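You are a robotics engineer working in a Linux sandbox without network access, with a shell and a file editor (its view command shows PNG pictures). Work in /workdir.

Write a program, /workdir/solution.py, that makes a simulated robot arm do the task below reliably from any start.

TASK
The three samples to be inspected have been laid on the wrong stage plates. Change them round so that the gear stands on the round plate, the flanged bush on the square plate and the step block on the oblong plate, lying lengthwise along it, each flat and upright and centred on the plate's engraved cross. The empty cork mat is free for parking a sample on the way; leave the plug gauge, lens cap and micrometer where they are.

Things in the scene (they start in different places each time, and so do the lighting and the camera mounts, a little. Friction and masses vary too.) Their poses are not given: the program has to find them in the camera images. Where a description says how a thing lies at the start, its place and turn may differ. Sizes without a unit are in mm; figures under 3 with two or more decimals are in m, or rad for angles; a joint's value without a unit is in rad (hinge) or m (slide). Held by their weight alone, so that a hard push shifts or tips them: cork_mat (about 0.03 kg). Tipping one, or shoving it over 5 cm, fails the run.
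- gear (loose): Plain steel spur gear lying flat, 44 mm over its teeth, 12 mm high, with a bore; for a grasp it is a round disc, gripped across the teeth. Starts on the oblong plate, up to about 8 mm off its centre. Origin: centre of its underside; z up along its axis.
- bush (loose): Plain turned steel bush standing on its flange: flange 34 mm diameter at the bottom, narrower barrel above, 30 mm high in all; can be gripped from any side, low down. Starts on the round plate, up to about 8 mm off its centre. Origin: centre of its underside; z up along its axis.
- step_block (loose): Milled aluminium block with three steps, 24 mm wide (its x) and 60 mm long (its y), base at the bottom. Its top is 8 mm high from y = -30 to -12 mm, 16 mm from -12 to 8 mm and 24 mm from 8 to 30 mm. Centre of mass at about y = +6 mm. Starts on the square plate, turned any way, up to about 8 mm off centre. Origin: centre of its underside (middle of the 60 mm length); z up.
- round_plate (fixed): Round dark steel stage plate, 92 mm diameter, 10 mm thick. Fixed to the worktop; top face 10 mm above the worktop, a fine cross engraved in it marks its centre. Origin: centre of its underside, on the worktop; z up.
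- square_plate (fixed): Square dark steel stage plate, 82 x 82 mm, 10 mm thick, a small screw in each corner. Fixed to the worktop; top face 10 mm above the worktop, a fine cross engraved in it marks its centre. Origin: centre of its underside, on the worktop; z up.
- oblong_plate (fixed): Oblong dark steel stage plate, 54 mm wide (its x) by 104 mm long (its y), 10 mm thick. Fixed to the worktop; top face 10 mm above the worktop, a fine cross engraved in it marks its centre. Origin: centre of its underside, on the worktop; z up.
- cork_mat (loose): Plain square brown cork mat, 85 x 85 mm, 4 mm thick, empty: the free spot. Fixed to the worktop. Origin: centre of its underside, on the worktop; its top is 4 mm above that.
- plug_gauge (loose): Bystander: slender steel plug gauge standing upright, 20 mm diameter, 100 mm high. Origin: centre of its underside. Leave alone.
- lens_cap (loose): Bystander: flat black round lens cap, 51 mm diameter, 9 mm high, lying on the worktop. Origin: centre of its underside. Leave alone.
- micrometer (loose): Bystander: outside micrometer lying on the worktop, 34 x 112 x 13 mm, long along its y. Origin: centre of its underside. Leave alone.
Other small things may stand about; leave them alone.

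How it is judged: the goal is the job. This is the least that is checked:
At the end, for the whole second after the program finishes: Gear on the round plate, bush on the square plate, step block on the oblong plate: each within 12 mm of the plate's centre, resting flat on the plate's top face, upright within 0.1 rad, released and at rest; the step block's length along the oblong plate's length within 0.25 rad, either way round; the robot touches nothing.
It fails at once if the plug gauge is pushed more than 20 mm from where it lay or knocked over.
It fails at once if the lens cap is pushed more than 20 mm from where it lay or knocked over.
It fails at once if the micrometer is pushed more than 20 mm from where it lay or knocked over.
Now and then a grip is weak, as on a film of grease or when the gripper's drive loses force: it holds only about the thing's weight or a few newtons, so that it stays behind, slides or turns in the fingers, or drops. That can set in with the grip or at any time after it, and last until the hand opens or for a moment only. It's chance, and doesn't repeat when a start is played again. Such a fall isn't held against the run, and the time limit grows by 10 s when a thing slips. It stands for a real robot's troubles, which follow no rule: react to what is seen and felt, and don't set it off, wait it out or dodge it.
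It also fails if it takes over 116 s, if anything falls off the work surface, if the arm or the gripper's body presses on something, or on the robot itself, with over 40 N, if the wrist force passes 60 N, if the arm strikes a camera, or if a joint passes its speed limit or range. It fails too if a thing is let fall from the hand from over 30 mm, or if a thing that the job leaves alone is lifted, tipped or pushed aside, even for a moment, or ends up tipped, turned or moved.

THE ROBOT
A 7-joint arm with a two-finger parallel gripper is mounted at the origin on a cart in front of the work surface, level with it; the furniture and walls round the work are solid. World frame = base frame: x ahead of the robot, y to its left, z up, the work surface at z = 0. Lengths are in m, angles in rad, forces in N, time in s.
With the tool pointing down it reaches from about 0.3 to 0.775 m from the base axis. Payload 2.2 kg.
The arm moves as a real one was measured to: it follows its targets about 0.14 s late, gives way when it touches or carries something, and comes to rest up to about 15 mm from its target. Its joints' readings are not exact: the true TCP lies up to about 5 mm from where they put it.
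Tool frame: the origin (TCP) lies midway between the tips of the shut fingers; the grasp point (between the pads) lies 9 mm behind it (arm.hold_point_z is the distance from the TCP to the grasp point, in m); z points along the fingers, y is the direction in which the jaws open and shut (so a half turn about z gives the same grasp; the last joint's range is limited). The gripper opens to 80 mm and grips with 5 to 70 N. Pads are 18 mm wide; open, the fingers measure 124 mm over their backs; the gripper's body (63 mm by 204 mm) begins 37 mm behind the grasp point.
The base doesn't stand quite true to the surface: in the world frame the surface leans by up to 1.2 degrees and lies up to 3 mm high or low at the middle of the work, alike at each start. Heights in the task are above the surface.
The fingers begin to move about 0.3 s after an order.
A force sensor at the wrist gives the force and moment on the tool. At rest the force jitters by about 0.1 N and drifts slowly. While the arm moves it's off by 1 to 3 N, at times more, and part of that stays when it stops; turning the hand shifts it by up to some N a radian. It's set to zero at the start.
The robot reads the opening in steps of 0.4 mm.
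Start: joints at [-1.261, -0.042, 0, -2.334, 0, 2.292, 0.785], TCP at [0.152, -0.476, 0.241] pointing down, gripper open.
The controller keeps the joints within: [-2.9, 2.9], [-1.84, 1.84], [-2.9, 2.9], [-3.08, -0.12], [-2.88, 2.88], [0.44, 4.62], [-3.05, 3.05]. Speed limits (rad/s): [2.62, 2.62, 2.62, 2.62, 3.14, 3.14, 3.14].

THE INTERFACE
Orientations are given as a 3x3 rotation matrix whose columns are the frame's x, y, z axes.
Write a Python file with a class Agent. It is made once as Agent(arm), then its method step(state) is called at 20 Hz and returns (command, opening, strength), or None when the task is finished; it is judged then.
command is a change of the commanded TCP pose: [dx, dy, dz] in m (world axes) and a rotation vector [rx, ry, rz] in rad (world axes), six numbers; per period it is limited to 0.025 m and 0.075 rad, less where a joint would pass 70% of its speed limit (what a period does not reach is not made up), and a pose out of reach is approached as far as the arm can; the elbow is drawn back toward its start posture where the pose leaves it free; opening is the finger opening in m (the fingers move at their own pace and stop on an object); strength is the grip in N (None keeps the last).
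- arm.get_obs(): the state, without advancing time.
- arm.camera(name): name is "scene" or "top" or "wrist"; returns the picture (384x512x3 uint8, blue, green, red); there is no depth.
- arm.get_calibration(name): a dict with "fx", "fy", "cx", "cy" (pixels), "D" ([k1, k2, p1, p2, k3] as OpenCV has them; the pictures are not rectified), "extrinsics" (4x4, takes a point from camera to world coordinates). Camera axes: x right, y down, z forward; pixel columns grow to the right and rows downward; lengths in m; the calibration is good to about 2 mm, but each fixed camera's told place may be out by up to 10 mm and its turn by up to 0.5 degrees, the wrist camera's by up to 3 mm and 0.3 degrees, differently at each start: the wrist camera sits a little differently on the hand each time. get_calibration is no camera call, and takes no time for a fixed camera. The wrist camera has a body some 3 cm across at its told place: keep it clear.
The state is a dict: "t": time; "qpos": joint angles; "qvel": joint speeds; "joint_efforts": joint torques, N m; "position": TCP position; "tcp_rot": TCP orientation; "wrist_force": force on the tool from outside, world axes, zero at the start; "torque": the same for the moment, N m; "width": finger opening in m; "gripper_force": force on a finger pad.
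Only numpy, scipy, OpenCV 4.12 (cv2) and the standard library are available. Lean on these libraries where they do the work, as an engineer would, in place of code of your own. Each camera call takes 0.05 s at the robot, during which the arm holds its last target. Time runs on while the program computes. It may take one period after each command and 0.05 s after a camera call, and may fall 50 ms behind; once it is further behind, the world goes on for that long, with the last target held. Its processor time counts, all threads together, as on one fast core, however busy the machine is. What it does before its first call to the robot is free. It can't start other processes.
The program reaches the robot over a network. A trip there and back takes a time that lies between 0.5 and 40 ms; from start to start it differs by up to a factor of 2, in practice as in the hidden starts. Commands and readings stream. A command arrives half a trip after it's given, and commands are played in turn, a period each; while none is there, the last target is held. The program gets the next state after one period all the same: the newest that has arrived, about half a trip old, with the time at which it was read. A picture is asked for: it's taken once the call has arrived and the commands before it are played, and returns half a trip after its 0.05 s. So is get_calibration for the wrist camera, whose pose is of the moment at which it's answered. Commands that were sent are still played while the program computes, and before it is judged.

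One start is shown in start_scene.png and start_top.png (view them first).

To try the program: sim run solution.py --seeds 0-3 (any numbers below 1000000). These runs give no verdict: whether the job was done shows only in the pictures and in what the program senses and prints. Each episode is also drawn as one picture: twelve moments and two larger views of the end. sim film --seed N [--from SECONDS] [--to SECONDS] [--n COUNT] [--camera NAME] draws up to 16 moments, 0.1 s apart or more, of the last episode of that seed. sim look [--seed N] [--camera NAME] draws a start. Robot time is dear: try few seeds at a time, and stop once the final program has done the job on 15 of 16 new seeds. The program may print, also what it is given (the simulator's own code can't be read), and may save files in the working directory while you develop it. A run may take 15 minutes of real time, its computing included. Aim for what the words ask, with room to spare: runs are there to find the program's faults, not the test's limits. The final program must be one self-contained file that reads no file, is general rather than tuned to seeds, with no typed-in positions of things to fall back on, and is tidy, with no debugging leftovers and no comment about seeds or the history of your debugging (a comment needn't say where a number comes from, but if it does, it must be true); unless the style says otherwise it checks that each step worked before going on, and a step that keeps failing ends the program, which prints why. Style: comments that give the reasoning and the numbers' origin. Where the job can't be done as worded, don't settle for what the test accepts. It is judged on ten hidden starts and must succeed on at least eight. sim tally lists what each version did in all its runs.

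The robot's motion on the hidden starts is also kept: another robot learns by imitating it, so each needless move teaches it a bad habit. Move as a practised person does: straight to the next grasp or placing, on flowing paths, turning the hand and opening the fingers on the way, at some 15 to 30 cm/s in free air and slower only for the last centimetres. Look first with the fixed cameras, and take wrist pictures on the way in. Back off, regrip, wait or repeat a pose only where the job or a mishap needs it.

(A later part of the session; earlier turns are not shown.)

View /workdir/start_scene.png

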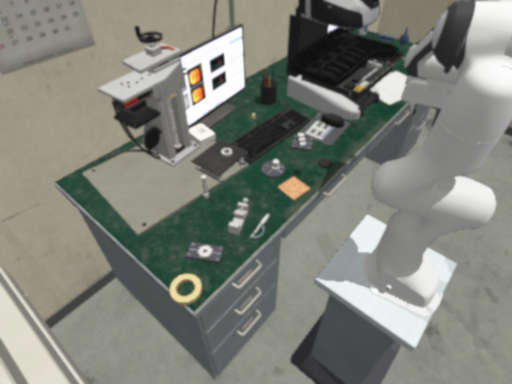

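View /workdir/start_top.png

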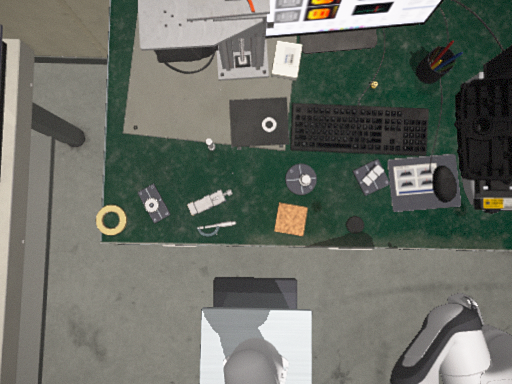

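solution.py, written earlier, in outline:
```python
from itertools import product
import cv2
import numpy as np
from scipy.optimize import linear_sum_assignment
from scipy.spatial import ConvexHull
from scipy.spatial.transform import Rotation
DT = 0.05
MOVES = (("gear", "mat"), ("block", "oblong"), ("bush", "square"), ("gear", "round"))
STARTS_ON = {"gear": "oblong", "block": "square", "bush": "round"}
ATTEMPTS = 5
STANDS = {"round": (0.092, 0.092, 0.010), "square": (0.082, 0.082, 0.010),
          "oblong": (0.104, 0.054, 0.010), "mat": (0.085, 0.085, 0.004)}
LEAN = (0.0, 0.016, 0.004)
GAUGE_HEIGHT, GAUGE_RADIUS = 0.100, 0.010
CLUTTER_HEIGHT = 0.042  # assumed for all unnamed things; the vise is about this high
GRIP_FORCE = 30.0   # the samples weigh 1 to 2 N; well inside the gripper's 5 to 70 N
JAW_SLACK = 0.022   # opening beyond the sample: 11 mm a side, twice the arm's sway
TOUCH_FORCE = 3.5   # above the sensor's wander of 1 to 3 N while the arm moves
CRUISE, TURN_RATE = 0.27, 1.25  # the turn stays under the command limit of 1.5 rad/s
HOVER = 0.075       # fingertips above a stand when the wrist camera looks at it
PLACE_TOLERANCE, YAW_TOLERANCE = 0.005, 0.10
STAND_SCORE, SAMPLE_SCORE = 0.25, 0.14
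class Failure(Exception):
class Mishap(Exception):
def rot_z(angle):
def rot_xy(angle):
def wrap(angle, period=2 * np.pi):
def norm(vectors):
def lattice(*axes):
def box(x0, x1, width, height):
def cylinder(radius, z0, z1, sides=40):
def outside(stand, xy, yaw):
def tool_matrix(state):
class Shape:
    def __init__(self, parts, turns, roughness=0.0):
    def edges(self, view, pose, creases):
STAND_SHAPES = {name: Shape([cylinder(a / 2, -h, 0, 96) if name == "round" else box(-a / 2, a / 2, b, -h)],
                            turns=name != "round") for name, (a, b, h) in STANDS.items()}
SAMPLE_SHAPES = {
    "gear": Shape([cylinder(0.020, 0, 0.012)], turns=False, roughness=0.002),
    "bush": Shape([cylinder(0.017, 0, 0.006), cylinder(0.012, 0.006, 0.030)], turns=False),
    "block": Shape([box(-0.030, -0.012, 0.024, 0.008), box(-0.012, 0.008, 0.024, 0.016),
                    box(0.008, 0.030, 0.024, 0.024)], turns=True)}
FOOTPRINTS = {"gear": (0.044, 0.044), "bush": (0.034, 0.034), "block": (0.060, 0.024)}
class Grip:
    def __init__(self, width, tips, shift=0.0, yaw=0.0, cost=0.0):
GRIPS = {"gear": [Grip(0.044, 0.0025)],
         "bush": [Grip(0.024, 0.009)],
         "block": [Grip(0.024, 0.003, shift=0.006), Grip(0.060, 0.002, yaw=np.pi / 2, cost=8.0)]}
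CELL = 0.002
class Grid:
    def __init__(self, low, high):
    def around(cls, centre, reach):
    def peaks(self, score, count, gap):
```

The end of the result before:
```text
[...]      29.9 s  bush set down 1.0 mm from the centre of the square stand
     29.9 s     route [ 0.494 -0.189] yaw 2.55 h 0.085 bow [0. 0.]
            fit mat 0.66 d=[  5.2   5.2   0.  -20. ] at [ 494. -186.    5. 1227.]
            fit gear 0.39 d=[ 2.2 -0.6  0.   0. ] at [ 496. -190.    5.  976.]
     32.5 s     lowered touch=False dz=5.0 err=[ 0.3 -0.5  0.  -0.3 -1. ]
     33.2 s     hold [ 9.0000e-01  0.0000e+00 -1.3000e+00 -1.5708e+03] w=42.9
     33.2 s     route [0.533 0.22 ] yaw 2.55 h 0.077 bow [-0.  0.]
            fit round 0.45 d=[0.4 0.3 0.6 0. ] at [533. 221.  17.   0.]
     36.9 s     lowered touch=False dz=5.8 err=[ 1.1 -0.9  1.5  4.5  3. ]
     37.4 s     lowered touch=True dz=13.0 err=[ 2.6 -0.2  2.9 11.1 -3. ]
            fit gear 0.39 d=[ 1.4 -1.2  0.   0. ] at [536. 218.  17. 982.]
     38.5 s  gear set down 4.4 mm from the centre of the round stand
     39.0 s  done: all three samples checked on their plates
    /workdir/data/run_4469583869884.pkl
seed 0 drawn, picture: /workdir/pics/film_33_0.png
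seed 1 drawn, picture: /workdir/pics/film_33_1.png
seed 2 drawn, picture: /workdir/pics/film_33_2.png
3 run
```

```bash
cd /workdir; cat > show.py <<'E'
import sys,pickle
from solution import *
np.set_printoptions(precision=1,suppress=True,linewidth=200)
LOG,PICS,FITS,sv,seen,g=pickle.load(open(sys.argv[1],'rb'))
if sys.argv[2]=='log':
    a,b=map(float,sys.argv[3:5])
    for st,r,d,op in LOG:
        if a<=st['t']<=b: print(f"{st['t']:.2f}",r[:3]*1e3,(st['position']-r[:3])*1e3,d[:3]*1e3,st['wrist_force'],f"op {op*1e3:.0f} w {st['width']*1e3:.1f} F {st['gripper_force']:.1f}")
else:
    a,b=map(float,sys.argv[3:5]); T=[]
    for i,(t,im,c,pose) in enumerate(PICS):
        if not a<=t<=b: continue
        v=View(im,c,pose); im=im.copy()
        for j,n,gs,(s,p) in FITS:
            if j==i and n!='other':
                sh={**STAND_SHAPES,**SAMPLE_SHAPES}[n]; pts,_=sh.edges(v,p,n in SAMPLE_SHAPES)
                uv=v.project(pts@rot_z(p[3]).T+p[:3])
                for u in uv: cv2.circle(im,tuple(np.round(u).astype(int).tolist()),0,(0,0,255),-1)
                cv2.putText(im,f'{s:.2f}',tuple(uv.min(0).astype(int).tolist()),0,0.45,(0,255,255))
        cv2.putText(im,f'{t:.1f}',(5,20),0,0.7,(255,0,255),2); T.append(im)
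    while len(T)%4: T.append(T[0]*0)
    cv2.imwrite('m0.png',np.vstack([np.hstack(T[i:i+4]) for i in range(0,len(T),4)]))
E
python3 show.py data/run_4446418834335.pkl log 8.9 12; python3 show.py data/run_4446418834335.pkl pic 0 27;echo; python3 show.py data/run_4469583869884.pkl log 5.7 8.3;echo;  python3 show.py data/run_4469583869884.pkl log 12.6 13.7
```

View /workdir/m0.png

View /workdir/pics/film_33_2.png

```text
8.93 [501.    6.1  52.4] [-5.  -3.6 32.8] [ 4.1  2.1 -5.5] [-1.4 -0.2  0.7] op 46 w 46.1 F 0.0
8.98 [501.4   5.3  48.4] [-5.8 -3.4 34.9] [ 3.5  1.4 -4.4] [-0.7 -0.5  1.5] op 46 w 46.1 F 0.0
9.03 [501.6   4.8  46.3] [-6.4 -2.9 33.8] [ 2.8  0.7 -3.2] [-0.5 -0.8  2.3] op 46 w 46.1 F 0.0
9.08 [501.8   4.5  44.2] [-6.8 -2.6 31.1] [ 2.1  0.1 -1.7] [-1.  -0.7  1.5] op 46 w 46.1 F 0.0
9.13 [501.8   4.5  42.6] [-7.5 -2.5 26.9] [ 1.2 -0.3 -0.2] [ 0.2 -0.3  0.9] op 46 w 46.1 F 0.0
9.18 [501.8   4.5  41.6] [-8.5 -2.5 21.5] [ 0.1 -0.7  1.1] [-0.3 -0.4  0.1] op 46 w 46.1 F 0.0
9.23 [501.8   4.5  41.3] [-9.5 -2.5 15.6] [-1.2 -1.   1.8] [-0.8  0.4 -0.9] op 46 w 46.1 F 0.0
9.28 [501.8   4.5  41.3] [-10.   -2.5  10.1] [-2.5 -1.3  2. ] [-0.3 -0.2 -0.5] op 46 w 46.1 F 0.0
9.33 [501.8   4.5  41.3] [-9.9 -2.5  5.4] [-3.7 -1.5  1.8] [-0.   0.  -1.2] op 46 w 46.1 F 0.0
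9.38 [501.8   4.5  41.3] [-9.1 -2.5  1.7] [-4.7 -1.8  1.5] [-0.7 -0.1 -0.5] op 46 w 46.1 F 0.0
9.43 [501.8   4.5  41.3] [-7.8 -2.4 -0.8] [-5.5 -2.1  1.1] [-0.7  0.4 -0.2] op 46 w 46.1 F 0.0
9.48 [501.8   4.5  41.3] [-6.2 -2.3 -2.2] [-6.  -2.4  0.7] [-0.3 -0.1 -0.4] op 46 w 46.1 F 0.0
9.53 [501.8   4.5  39.3] [-4.3 -2.2 -0.6] [-6.2 -2.6  0.4] [ 0.1  0.  -0.8] op 46 w 46.1 F 0.0
9.58 [501.8   4.5  36.1] [-2.4 -2.   2.7] [-6.2 -2.9  0.1] [-0.1  0.1 -0.2] op 46 w 46.1 F 0.0
9.63 [501.8   4.5  33.4] [-0.8 -1.8  6. ] [-6.1 -3.  -0. ] [ 0.5 -0.2  0.1] op 46 w 46.1 F 0.0
9.68 [501.8   4.5  31. ] [ 0.3 -1.5  8.9] [-5.9 -3.2 -0.1] [ 0.2 -0.4  0.4] op 46 w 46.1 F 0.0
9.73 [501.8   4.5  28.8] [ 0.8 -1.2 11. ] [-5.7 -3.3  0. ] [-0.  -0.2  0.1] op 46 w 46.1 F 0.0
9.78 [501.8   4.5  26.9] [ 0.7 -0.9 12.3] [-5.6 -3.3  0.3] [-0.2 -0.2  0.3] op 46 w 46.1 F 0.0
9.83 [501.8   4.5  25.1] [ 0.3 -0.6 12.9] [-5.7 -3.4  0.8] [-0.   0.3  0.5] op 46 w 46.1 F 0.0
9.88 [501.8   4.5  23.5] [-0.2 -0.4 12.8] [-5.8 -3.4  1.3] [-0.6 -0.2  0.2] op 46 w 46.1 F 0.0
9.93 [501.8   4.5  22.2] [-0.6 -0.3 12. ] [-5.9 -3.4  1.8] [-0.8  0.4 -0. ] op 46 w 46.1 F 0.0
9.98 [501.8   4.5  21. ] [-0.9 -0.2 10.9] [-6.1 -3.4  2.2] [-1.1  0.5 -0.3] op 46 w 46.1 F 0.0
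10.03 [501.8   4.5  19.7] [-1.1 -0.2  9.7] [-6.2 -3.5  2.5] [-0.3  1.3 -0.9] op 46 w 46.1 F 0.0
10.08 [501.8   4.5  18.5] [-1.2 -0.2  8.5] [-6.4 -3.5  2.6] [-0.   0.7 -0.1] op 46 w 46.1 F 0.0
10.13 [501.8   4.5  17.2] [-1.1 -0.2  7.4] [-6.5 -3.5  2.6] [ 0.3  0.6 -0.9] op 46 w 46.1 F 0.0
10.18 [501.8   4.5  17.2] [-1.  -0.2  5.2] [-6.6 -3.5  2.6] [-0.3  0.6 -0.3] op 0 w 46.1 F 0.0
10.23 [501.8   4.5  17.2] [-0.8 -0.2  3.2] [-6.7 -3.5  2.6] [-0.9  0.5 -0.1] op 0 w 46.1 F 0.0
10.28 [501.8   4.5  17.2] [-0.6 -0.2  1.5] [-6.7 -3.6  2.6] [-0.5 -0.4 -0.3] op 0 w 46.1 F 0.0
10.33 [501.8   4.5  17.2] [-0.3 -0.2  0.1] [-6.7 -3.6  2.6] [-0.  -0.  -0.4] op 0 w 46.1 F 0.0
10.38 [501.8   4.5  17.2] [-0.  -0.2 -0.9] [-6.7 -3.6  2.6] [-0.4  0.2 -0.4] op 0 w 46.1 F 0.0
10.43 [501.8   4.5  17.2] [ 0.2 -0.2 -1.4] [-6.6 -3.6  2.6] [-0.1  0.3 -0.3] op 0 w 46.1 F 0.0
10.48 [501.8   4.5  17.2] [ 0.5 -0.2 -1.7] [-6.5 -3.6  2.6] [-0.   0.4 -0.3] op 0 w 46.1 F 0.0
10.53 [501.8   4.5  17.2] [ 0.7 -0.2 -1.7] [-6.4 -3.7  2.6] [-0.2  0.3 -0.1] op 0 w 45.7 F 0.0
10.58 [501.8   4.5  17.2] [ 0.9 -0.2 -1.6] [-6.2 -3.7  2.6] [-0.3  0.2  0. ] op 0 w 42.6 F 0.0
10.63 [501.8   4.5  17.2] [ 1.  -0.1 -1.5] [-6.1 -3.7  2.6] [-0.1  0.   0.1] op 0 w 38.2 F 0.0
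10.68 [501.8   4.5  17.2] [ 1.1 -0.1 -1.5] [-6.1 -3.7  2.6] [-0.1  0.2  0.1] op 0 w 33.5 F 0.0
10.73 [501.8   4.5  17.2] [ 1.1 -0.1 -1.5] [-6.1 -3.7  2.6] [-0.2  0.1 -0. ] op 0 w 28.8 F 0.0
10.78 [501.8   4.5  17.2] [ 1.1 -0.1 -1.5] [-6.1 -3.7  2.6] [-1.7  0.1  3.3] op 0 w 24.0 F 23.7
10.83 [501.8   4.5  17.2] [ 1.2 -0.1 -1.5] [-6.1 -3.7  2.6] [-0.4  0.1 -0.2] op 0 w 23.6 F 29.9
10.88 [501.8   4.5  19.2] [ 1.2 -0.1 -3.5] [-5.8 -3.7  2.3] [-0.4  0.1  0.2] op 0 w 23.6 F 29.9
10.93 [501.8   4.5  23.2] [ 1.2 -0.1 -7.5] [-5.6 -3.7  2.1] [-0.3  0.  -0.1] op 0 w 23.6 F 29.9
10.98 [501.8   4.5  29.2] [  1.2  -0.1 -13.5] [-5.5 -3.7  1.9] [-0.   0.4  0.2] op 0 w 23.6 F 30.0
11.03 [501.8   4.5  37.1] [  1.2  -0.1 -21.3] [-5.3 -3.7  1.7] [-0.6  0.1 -0.2] op 0 w 24.0 F 11.6
11.08 [501.8   4.5  44.1] [  1.4  -0.1 -28.3] [-5.2 -3.8  1.2] [-0.6  0.  -1.4] op 0 w 24.0 F 10.3
11.13 [501.8   4.5  50.2] [  1.9  -0.  -33.9] [-4.9 -3.7  0.4] [-0.9 -0.1 -1.6] op 0 w 24.0 F 10.1
11.18 [501.7   4.3  55.2] [  2.9   0.2 -37.6] [-4.4 -3.7 -0.9] [-1.   0.4 -2.7] op 0 w 24.0 F 10.1
11.23 [501.4   3.3  59.4] [  4.4   1.2 -39. ] [-3.8 -3.7 -2.8] [-0.9  0.8 -2. ] op 0 w 24.0 F 10.1
11.28 [500.5   0.6  62.5] [  6.4   3.9 -38. ] [-3.  -3.7 -4.9] [-1.1  0.1 -2. ] op 0 w 24.0 F 10.1
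11.33 [498.9  -4.2  64.6] [  9.1   8.8 -34.7] [-2.1 -3.7 -7. ] [-1.3 -0.1 -2.1] op 0 w 23.6 F 10.1
11.38 [496.6 -11.3  65. ] [ 12.7  15.9 -28.7] [-1.  -3.6 -8.7] [-0.6 -0.2 -1.6] op 0 w 23.6 F 10.1
11.43 [493.6 -20.4  67.4] [ 17.   24.9 -24. ] [ 0.3 -3.5 -9.8] [ 0.2 -0.6 -1.9] op 80 w 15.4 F 0.0
11.48 [491.  -28.3  71.8] [ 20.4  32.4 -21.3] [  1.8  -3.  -10.4] [ 0.3  1.  -1.1] op 80 w 6.3 F 0.0
11.53 [489.1 -34.1  78.2] [ 22.1  36.4 -21.1] [  3.3  -2.3 -10.5] [ 0.2  0.9 -0.2] op 80 w 2.4 F 0.0
11.58 [488.  -37.5  86.6] [ 21.7  35.7 -23.9] [  4.7  -1.5 -10.1] [-0.4  2.2 -0.1] op 80 w 0.8 F 0.0
11.63 [487.5 -38.9  95.7] [ 19.4  30.6 -28.2] [ 6.  -0.8 -9.6] [-0.2  0.3  1.8] op 80 w 0.4 F 0.0
11.68 [487.4 -39.1 103.9] [ 16.1  22.6 -31.8] [ 7.1 -0.2 -9. ] [-0.5 -1.1  1.2] op 80 w 0.4 F 0.0
11.73 [487.4 -39.1 111.1] [ 12.4  13.9 -34.1] [ 8.  -0.  -8.6] [ 0.5 -1.8 -0.1] op 80 w 0.4 F 0.0
11.78 [487.4 -39.1 117.4] [  9.2   6.1 -34.6] [ 8.6 -0.3 -8.5] [-0.5 -2.2 -0.4] op 80 w 0.8 F 0.0
11.83 [487.5 -39.  122.8] [  6.5  -0.2 -33.2] [ 9.1 -1.  -8.6] [-1.9 -1.9 -0.8] op 80 w 3.9 F 0.0
11.88 [488.  -37.9 127.2] [  4.1  -5.2 -30.3] [ 9.5 -2.  -8.8] [-1.4 -2.4 -1.2] op 80 w 8.3 F 0.0
11.93 [489.2 -35.2 130.7] [  1.6  -9.6 -26. ] [ 9.7 -2.9 -8.9] [ 0.7 -2.  -0.1] op 80 w 13.0 F 0.0
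11.98 [491.2 -30.6 133.1] [ -1.3 -14.  -20.8] [ 9.9 -3.5 -8.8] [-0.4 -1.1  0.2] op 80 w 17.7 F 0.0

5.77 [ 487.2 -192.6   26.4] [-7.5  4.7 18.3] [  8.6   2.3 -11.9] [ 0.3 -0.  -1.6] op 0 w 42.9 F 30.0
5.82 [ 487.7 -192.5   23. ] [-9.4  3.8 20.9] [  7.3   2.7 -10.8] [-0.1  0.5 -2. ] op 0 w 42.9 F 30.0
5.87 [ 488.4 -192.3   20.2] [-10.9   2.4  23.1] [ 6.1  2.9 -9.6] [-0.4 -0.7 -1.3] op 0 w 42.9 F 30.0
5.92 [ 489.  -192.1   17.8] [-11.9   0.9  24.4] [ 4.9  2.9 -8.4] [-0.1 -0.4 -0.8] op 0 w 42.9 F 30.0
5.97 [ 489.6 -191.9   15.9] [-12.7  -0.2  24.5] [ 3.7  2.7 -7. ] [-0.5  0.4 -0.9] op 0 w 42.9 F 30.0
6.02 [ 489.8 -191.9   14.1] [-13.3  -0.6  23.7] [ 2.3  2.6 -5.4] [-0.2  0.1 -1.3] op 0 w 42.9 F 30.0
6.07 [ 489.8 -191.9   12.8] [-13.5  -0.4  21.7] [ 0.8  2.7 -3.9] [-1.1  0.1 -0.7] op 0 w 42.9 F 30.0
6.12 [ 489.8 -191.9   12. ] [-13.3   0.3  18.8] [-0.7  2.8 -2.7] [-0.5  0.  -1.5] op 0 w 42.9 F 30.0
6.17 [ 489.8 -191.9   11.6] [-12.6   1.1  15.4] [-2.2  3.1 -1.8] [-0.3  0.2 -1.2] op 0 w 42.9 F 30.0
6.22 [ 489.8 -191.9   11.5] [-11.5   1.9  11.7] [-3.4  3.5 -1.2] [ 0.1  0.2 -1.7] op 0 w 42.9 F 30.0
6.27 [ 489.8 -191.9   11.5] [-10.    2.4   8.3] [-4.4  3.8 -0.8] [-0.1 -1.  -2. ] op 0 w 42.9 F 30.0
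6.32 [ 489.8 -191.9   11.5] [-8.4  2.7  5.2] [-5.2  4.2 -0.5] [ 0.1  0.5 -1.8] op 0 w 42.9 F 30.0
6.37 [ 489.8 -191.9   11.5] [-6.7  2.6  2.8] [-5.7  4.5 -0.5] [-0.1  1.5 -2.1] op 0 w 42.9 F 30.0
6.42 [ 489.8 -191.9   11.5] [-5.   2.3  0.9] [-6.1  4.7 -0.6] [-0.1  0.5 -2.1] op 0 w 42.9 F 30.0
6.47 [ 489.8 -191.9   11.5] [-3.4  1.7 -0.3] [-6.3  4.8 -0.8] [ 0.1  0.9 -1.8] op 0 w 42.9 F 30.0
6.52 [ 489.8 -191.9   10.3] [-2.   1.   0.2] [-6.3  4.8 -1. ] [ 0.2 -0.2 -1.9] op 0 w 42.9 F 30.0
6.57 [ 489.8 -191.9    9. ] [-0.9  0.3  1.1] [-6.3  4.8 -1.2] [ 0.6  0.3 -2.1] op 0 w 42.9 F 30.0
6.62 [ 489.8 -191.9    7.8] [-0.1 -0.4  2.4] [-6.2  4.6 -1.4] [-0.1 -0.1 -2.1] op 0 w 42.9 F 30.0
6.67 [ 489.8 -191.9    6.5] [ 0.4 -0.9  3.6] [-6.1  4.4 -1.5] [-0.1  0.1 -1.9] op 0 w 42.9 F 30.0
6.72 [ 489.8 -191.9    5.3] [ 0.6 -1.3  4.8] [-6.   4.2 -1.5] [ 0.6  0.4 -2. ] op 0 w 42.9 F 30.0
6.77 [ 489.8 -191.9    4. ] [ 0.6 -1.5  5.8] [-5.9  4.  -1.5] [ 0.8  0.4 -1.7] op 0 w 42.9 F 30.0
6.82 [ 489.8 -191.9    2.8] [ 0.3 -1.5  6.6] [-5.9  3.9 -1.3] [ 0.9  0.5 -1.2] op 0 w 42.9 F 30.0
6.87 [ 489.8 -191.9    1.5] [-0.  -1.4  7.1] [-6.   3.7 -1.3] [ 0.4  0.4 -1. ] op 0 w 42.9 F 30.0
6.92 [ 489.8 -191.9    0.3] [-0.3 -1.2  7.5] [-6.1  3.6 -1.3] [ 0.   0.2 -1. ] op 0 w 42.9 F 30.0
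6.97 [ 489.8 -191.9   -1. ] [-0.3 -1.2  8.2] [-6.1  3.5 -1.3] [-0.5  0.4  2.4] op 0 w 42.9 F 30.0
7.02 [ 489.8 -191.9   -2.2] [ 0.1 -1.3  9.5] [-6.   3.3 -1.3] [-0.9  0.4  3.2] op 0 w 42.9 F 30.0
7.07 [ 489.8 -191.9   -3.5] [ 0.2 -1.4 10.7] [-6.   3.1 -1.3] [-1.2  0.4  3.3] op 0 w 42.9 F 30.0
7.12 [ 489.8 -191.9   -4.7] [ 0.4 -1.4 12. ] [-5.9  2.9 -1.3] [-1.2  0.5  4.1] op 0 w 42.9 F 30.0
7.17 [ 489.8 -191.9   -6. ] [ 0.5 -1.4 13.2] [-5.8  2.8 -1.3] [-1.4  0.6  4.9] op 0 w 42.9 F 30.1
7.22 [ 489.8 -191.9   -7.2] [ 0.6 -1.5 14.4] [-5.7  2.6 -1.3] [-1.8  0.8  5.8] op 0 w 42.9 F 30.1
7.27 [ 489.8 -191.9   -8.5] [ 0.7 -1.5 15.7] [-5.7  2.4 -1.3] [-2.2  0.6  6.8] op 0 w 42.9 F 30.1
7.32 [ 489.8 -191.9   -6.6] [ 0.8 -1.5 13.8] [-5.7  2.4 -1.3] [-2.7  0.7  7.4] op 66 w 42.9 F 30.1
7.37 [ 489.8 -191.9   -6.5] [ 0.9 -1.5 13.6] [-5.7  2.4 -1.3] [-2.6  1.1  8.2] op 66 w 42.9 F 30.1
7.42 [ 489.8 -191.9   -6.5] [ 0.9 -1.6 13.6] [-5.7  2.4 -1.3] [-2.1  1.   7.5] op 66 w 42.9 F 30.1
7.47 [ 489.8 -191.9   -6.5] [ 0.9 -1.6 13.6] [-5.7  2.4 -1.3] [-2.3  1.   7.8] op 66 w 42.9 F 30.1
7.52 [ 489.8 -191.9   -6.5] [ 0.9 -1.6 13.6] [-5.7  2.4 -1.3] [-2.4  1.1  8. ] op 66 w 42.9 F 30.1
7.57 [ 489.8 -191.9   -6.5] [ 0.9 -1.6 13.6] [-5.7  2.4 -1.3] [-2.8  1.1  8.6] op 66 w 42.9 F 30.1
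7.62 [ 489.8 -191.9   -6.5] [ 0.9 -1.6 13.6] [-5.7  2.4 -1.3] [-2.6  0.9  8.6] op 66 w 42.9 F 30.1
7.67 [ 489.8 -191.9   -6.5] [ 1.  -1.6 13.6] [-5.7  2.4 -1.3] [-2.   0.6  6.9] op 66 w 43.3 F 7.5
7.72 [ 489.8 -191.9   -6.5] [ 0.8 -1.4 13. ] [-5.7  2.4 -1.3] [0.1 0.  0.1] op 66 w 46.5 F 0.0
7.77 [ 489.8 -191.9   -4.5] [ 0.5 -1.4  9.7] [-5.5  2.1  1.3] [-5.6 -1.  15.7] op 66 w 50.8 F 8.9
7.82 [ 489.8 -191.9   -0.5] [ 0.8 -2.7  6. ] [-5.4  1.6  3.4] [-1.7 -0.9  5. ] op 66 w 55.6 F 2.4
7.87 [ 489.8 -191.9    5.5] [ 0.7 -3.7  0.1] [-5.3  0.9  5. ] [-2.  -1.4  5.8] op 66 w 60.3 F 2.9
7.92 [ 489.8 -191.9   13.5] [ 0.6 -4.3 -7.9] [-5.2  0.3  6.3] [-1.4 -1.6  4.9] op 66 w 63.8 F 2.4
7.97 [ 489.8 -191.9   23.5] [  0.7  -4.5 -17.8] [-5.1 -0.3  7.3] [-0.9 -1.3  4. ] op 66 w 65.4 F 1.9
8.02 [ 489.8 -191.9   33.5] [  0.8  -4.4 -27.7] [-5.  -0.8  7.9] [-0.7 -1.   2.6] op 66 w 65.8 F 1.2
8.07 [ 489.8 -191.9   42.5] [  1.2  -4.2 -36.6] [-4.9 -1.2  7.6] [-0.5  0.3  0.8] op 66 w 65.8 F 0.2
8.12 [ 489.8 -191.9   50.6] [  1.9  -3.7 -44.3] [-4.5 -1.6  6.7] [0.2 0.3 0. ] op 66 w 65.8 F 0.0
8.17 [ 489.8 -191.9   57.8] [  2.6  -3.2 -49.9] [-4.1 -1.9  4.6] [ 0.1 -0.4 -1.1] op 66 w 65.8 F 0.0
8.22 [ 489.8 -191.9   64. ] [  3.5  -2.8 -52.9] [-3.5 -2.2  2. ] [-0.5  0.  -1.3] op 66 w 66.2 F 0.0
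8.27 [ 489.8 -191.9   70.5] [  4.6  -2.5 -54.2] [-2.2 -2.6 -1.7] [-0.7  0.3 -1.8] op 46 w 66.2 F 0.0

12.63 [ 522.  -230.6   63.8] [-23.2  57.   10.6] [-4.9 -6.3 -0.1] [-0.9 -0.9 -0.1] op 0 w 24.0 F 29.8
12.68 [ 524.7 -243.8   63.8] [-22.4  58.3   9.7] [-5.9 -6.7  0.9] [-0.7  0.5  0.4] op 0 w 24.0 F 29.8
12.73 [ 527.4 -257.    63.8] [-21.3  60.3   8.4] [-6.8 -6.7  1.7] [ 1.2  0.5 -0.3] op 0 w 24.0 F 29.8
12.78 [ 530.1 -270.2   63.8] [-19.9  62.4   6.9] [-7.4 -6.5  2.3] [ 1.   2.5 -0.9] op 0 w 24.0 F 29.8
12.83 [ 532.8 -283.5   63.8] [-18.5  64.4   5.2] [-7.8 -6.   2.7] [ 0.1  2.6 -0.3] op 0 w 24.0 F 29.8
12.88 [ 535.5 -296.4   63.8] [-17.   66.    3.6] [-8.1 -5.4  2.9] [-0.4  2.9 -0.7] op 0 w 24.0 F 29.8
12.93 [ 537.9 -308.3   63.8] [-15.4  66.1   2.1] [-8.3 -4.7  2.9] [-0.4  1.6 -1.2] op 0 w 24.0 F 29.8
12.98 [ 540.  -318.3   63.8] [-13.6  63.7   0.8] [-8.3 -3.9  2.9] [ 0.5 -0.8 -1.2] op 0 w 24.0 F 29.8
13.03 [ 541.5 -325.8   63.8] [-11.6  58.5  -0.2] [-8.3 -3.1  2.7] [-1.   1.3 -1.2] op 0 w 24.0 F 29.8
13.08 [ 542.5 -330.8   63.8] [-9.4 50.6 -0.9] [-8.2 -2.4  2.5] [-0.3  1.4 -1.5] op 0 w 24.0 F 29.8
13.13 [ 543.1 -333.5   63.8] [-7.1 40.5 -1.5] [-8.2 -1.8  2.3] [ 0.1  1.1 -0.9] op 0 w 24.0 F 29.8
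13.18 [ 543.3 -334.5   61.8] [-5.  29.7  0.1] [-8.2 -1.4  2. ] [ 0.6 -1.2 -2.5] op 0 w 24.0 F 29.8
13.23 [ 543.3 -334.6   57.8] [-3.1 19.5  3.5] [-8.2 -1.   1.6] [ 0.3 -0.2 -1.3] op 0 w 24.0 F 14.4
13.28 [ 543.3 -334.6   53.8] [-1.5 11.3  6.9] [-8.1 -0.9  1.2] [-0.1  1.  -0.8] op 0 w 24.0 F 9.9
13.33 [ 543.3 -334.6   47.8] [-0.1  5.6 12. ] [-7.7 -0.9  0.5] [-0.4 -0.4 -1.2] op 0 w 24.0 F 9.5
13.47 [ 543.4 -334.5   43.8] [ 2.7  1.1 11.4] [-7.2 -0.7  0.2] [-0.5  0.5  0.2] op 80 w 4.7 F 0.0
13.52 [ 543.4 -334.5   41.8] [ 3.2  1.6 11.5] [-6.6 -0.4 -0.1] [-0.6  0.7  0.3] op 80 w 1.6 F 0.0
13.57 [ 543.4 -334.5   41.8] [3.2 2.4 9.4] [-6.2  0.  -0.3] [-0.5  1.1 -0.1] op 80 w 0.4 F 0.0
13.62 [ 543.5 -334.5   43.8] [2.8 3.2 5.1] [-5.9  0.6 -0.5] [-0.2  0.1  0.6] op 80 w 0.4 F 0.0
13.67 [ 543.5 -334.5   47.8] [ 2.2  4.1 -1.2] [-5.8  1.2 -0.5] [-0.5  0.5 -0.1] op 80 w 0.4 F 0.0
```

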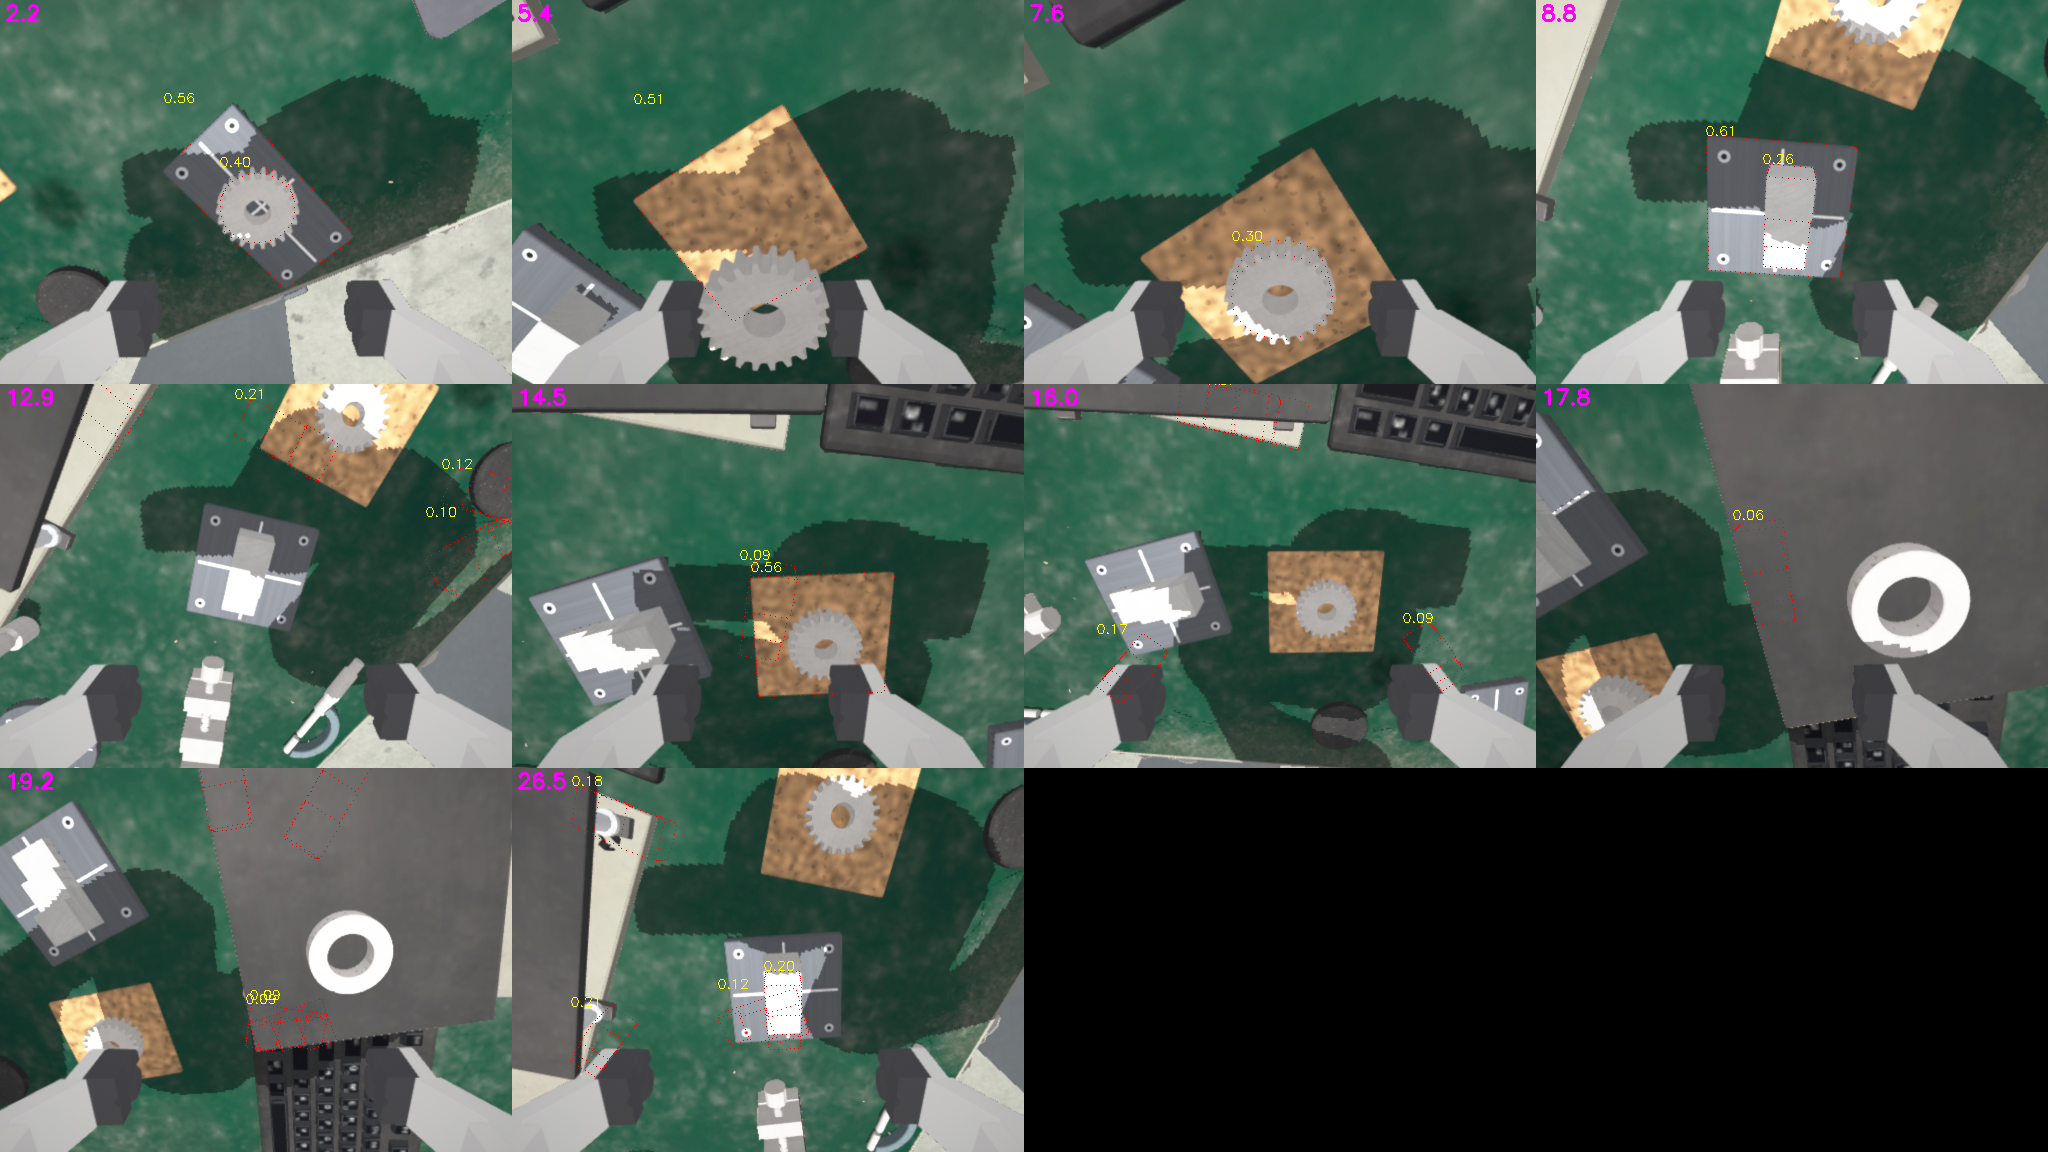

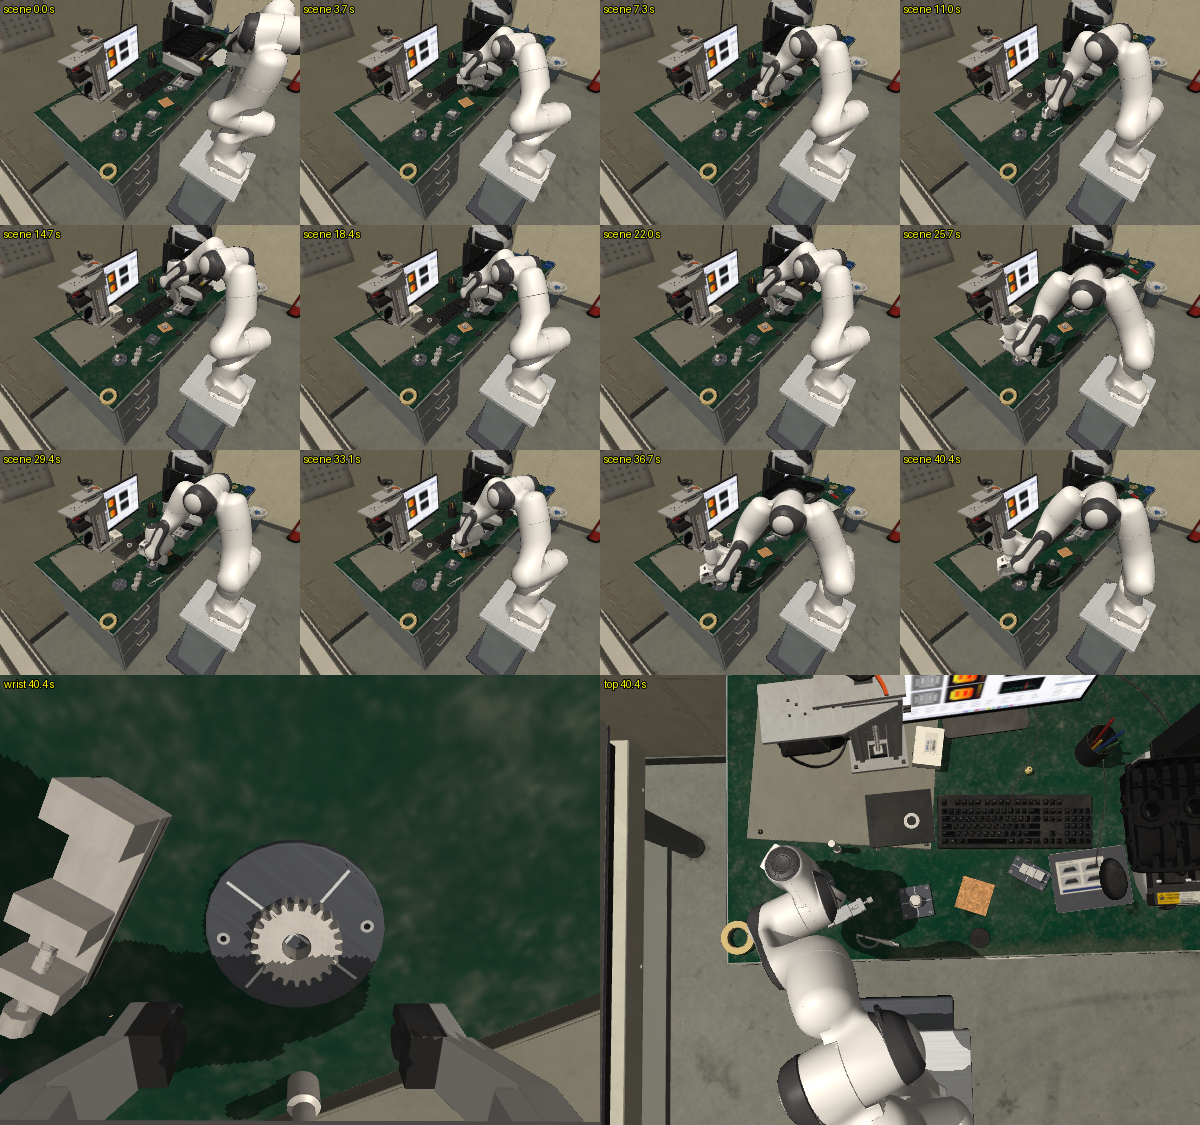

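```bash
cd /workdir; cat > p4_tail.py <<'E'

_A=Agent
class Agent(_A):
    def run(s):
        s.survey(); m=s.motion; b=s.bench; m.opening=0.056
        g=b.sample('bush'); yield from s.travel('bush',g[:2],0.0,[0.09],hand_boxes(0.056)); yield from s.wait(0.5)
        v=s.wrist_view(); s.see_stand(v,'round'); p=s.see_sample(v,'bush',b.sample('bush'),0.012); m.glide(p[:2],0,0.4)
        for tips in (0.022,0.017,0.012,0.008,0.005,0.003,0.001):
            yield from s.lower(p[2]+tips,0.0,0.004); m.opening=0; yield from s.wait(1.0)
            print(round(1e3*(m.now()[2]-p[2]),1),round(1e3*m.state['width'],1),m.state['wrist_force'].round(1)); yield from s.let_go(0.046); yield from s.wait(0.1)
E
cat solution.py p4_tail.py > probe4.py; sim run probe4.py --seeds 3
cat > t10.py <<'E'
exec(open('t8.py').read().split('rows=[]')[0])
A=[];B=[];A2=[]
for f in sorted(glob.glob('data/run_*')):
    L=pickle.load(open(f,'rb'))[0]
    t=np.array([l[0]['t'] for l in L]); sent=np.array([l[1]-l[2] for l in L]); s=np.zeros(7)
    for i,(st,r,d,op) in enumerate(L):
        qv=st['qvel']; s=np.where(abs(qv)>0.015,np.sign(qv),s)
        if i<10 or abs(st['wrist_force'][2])>4 or (abs(qv[[1,3]])<0.015).any(): continue
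        ex=sent[np.searchsorted(t,st['t']-np.linspace(.13,.29,9))-1].mean(0); J=fk(st['qpos'])[2][:3]
        A.append(np.hstack([J*s,J*qv,J])); B.append(st['position']-ex[:3])
A=np.array(A);B=np.array(B); print(B.std(0)*1e3,len(B))
for cols in (range(6),list(range(6))+list(range(7,13)),list(range(6))+list(range(7,13))+list(range(14,20))):
    M=A[:,:,list(cols)].reshape(-1,len(cols)); x=np.linalg.lstsq(M,B.ravel(),rcond=None)[0]; print(x,(M@x-B.ravel()).reshape(-1,3).std(0)*1e3)
E
python3 t10.py
cat > t11.py <<'E'
from solution import *
import pickle
LOG,PICS,*_=pickle.load(open('data/run_4446418834335.pkl','rb'))
P={round(p[0],1):View(p[1],p[2],p[3]) for p in PICS}
L=pickle.load(open('data/run_4469583869884.pkl','rb'))[1]
import solution; solution.CELL=0.0005
g=Grid((0.40,0.04),(0.53,0.24))
V=[View(*p[1:]) for p in L if 24<p[0]<39 or 8<p[0]<10]
cv2.imwrite('m0.png',np.vstack([np.hstack([v.plan(g,z) for v in V[:5]]) for z in (0.035,0.045,0.055)]))
E
python3 t11.py
```

View /workdir/m0.png

```text
seed 3: ran (16.84 s, 0.24 s of it while the program computed)
  peaks (forces smoothed over 0.04 s; joint_speed as a share of its limit): {'wrist_N': 20.12, 'joint_speed': 0.15}
  printed:
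    24.2 23.6 [-1.1  0.1 -0.3]
    15.2 27.2 [-0.7  0.2 -0. ]
    12.7 28.4 [-0.9 -0.  -0.5]
    7.4 30.3 [-0.9 -0.1 -0.5]
    5.0 31.1 [-0.9 -0.  -0.1]
    2.8 31.9 [-1.1  0.1 -0.6]
    1.1 32.3 [-0.9  1.2  0.5]
seed 3 drawn, picture: /workdir/pics/film_34_3.png
1 run
[7.157 4.913 5.097] 1087
[ 0.004 -0.012  0.003 -0.014 -0.024 -0.009] [4.165 3.692 4.621]
[-0.    -0.004  0.    -0.008 -0.013 -0.003  0.029 -0.065  0.008 -0.055 -0.109 -0.152] [2.703 2.769 3.858]
[-0.001 -0.005  0.    -0.008 -0.009 -0.002  0.03  -0.068  0.01  -0.062 -0.125 -0.17  -0.005  0.006  0.004 -0.005  0.004  0.02 ] [2.737 2.772 3.736]
```

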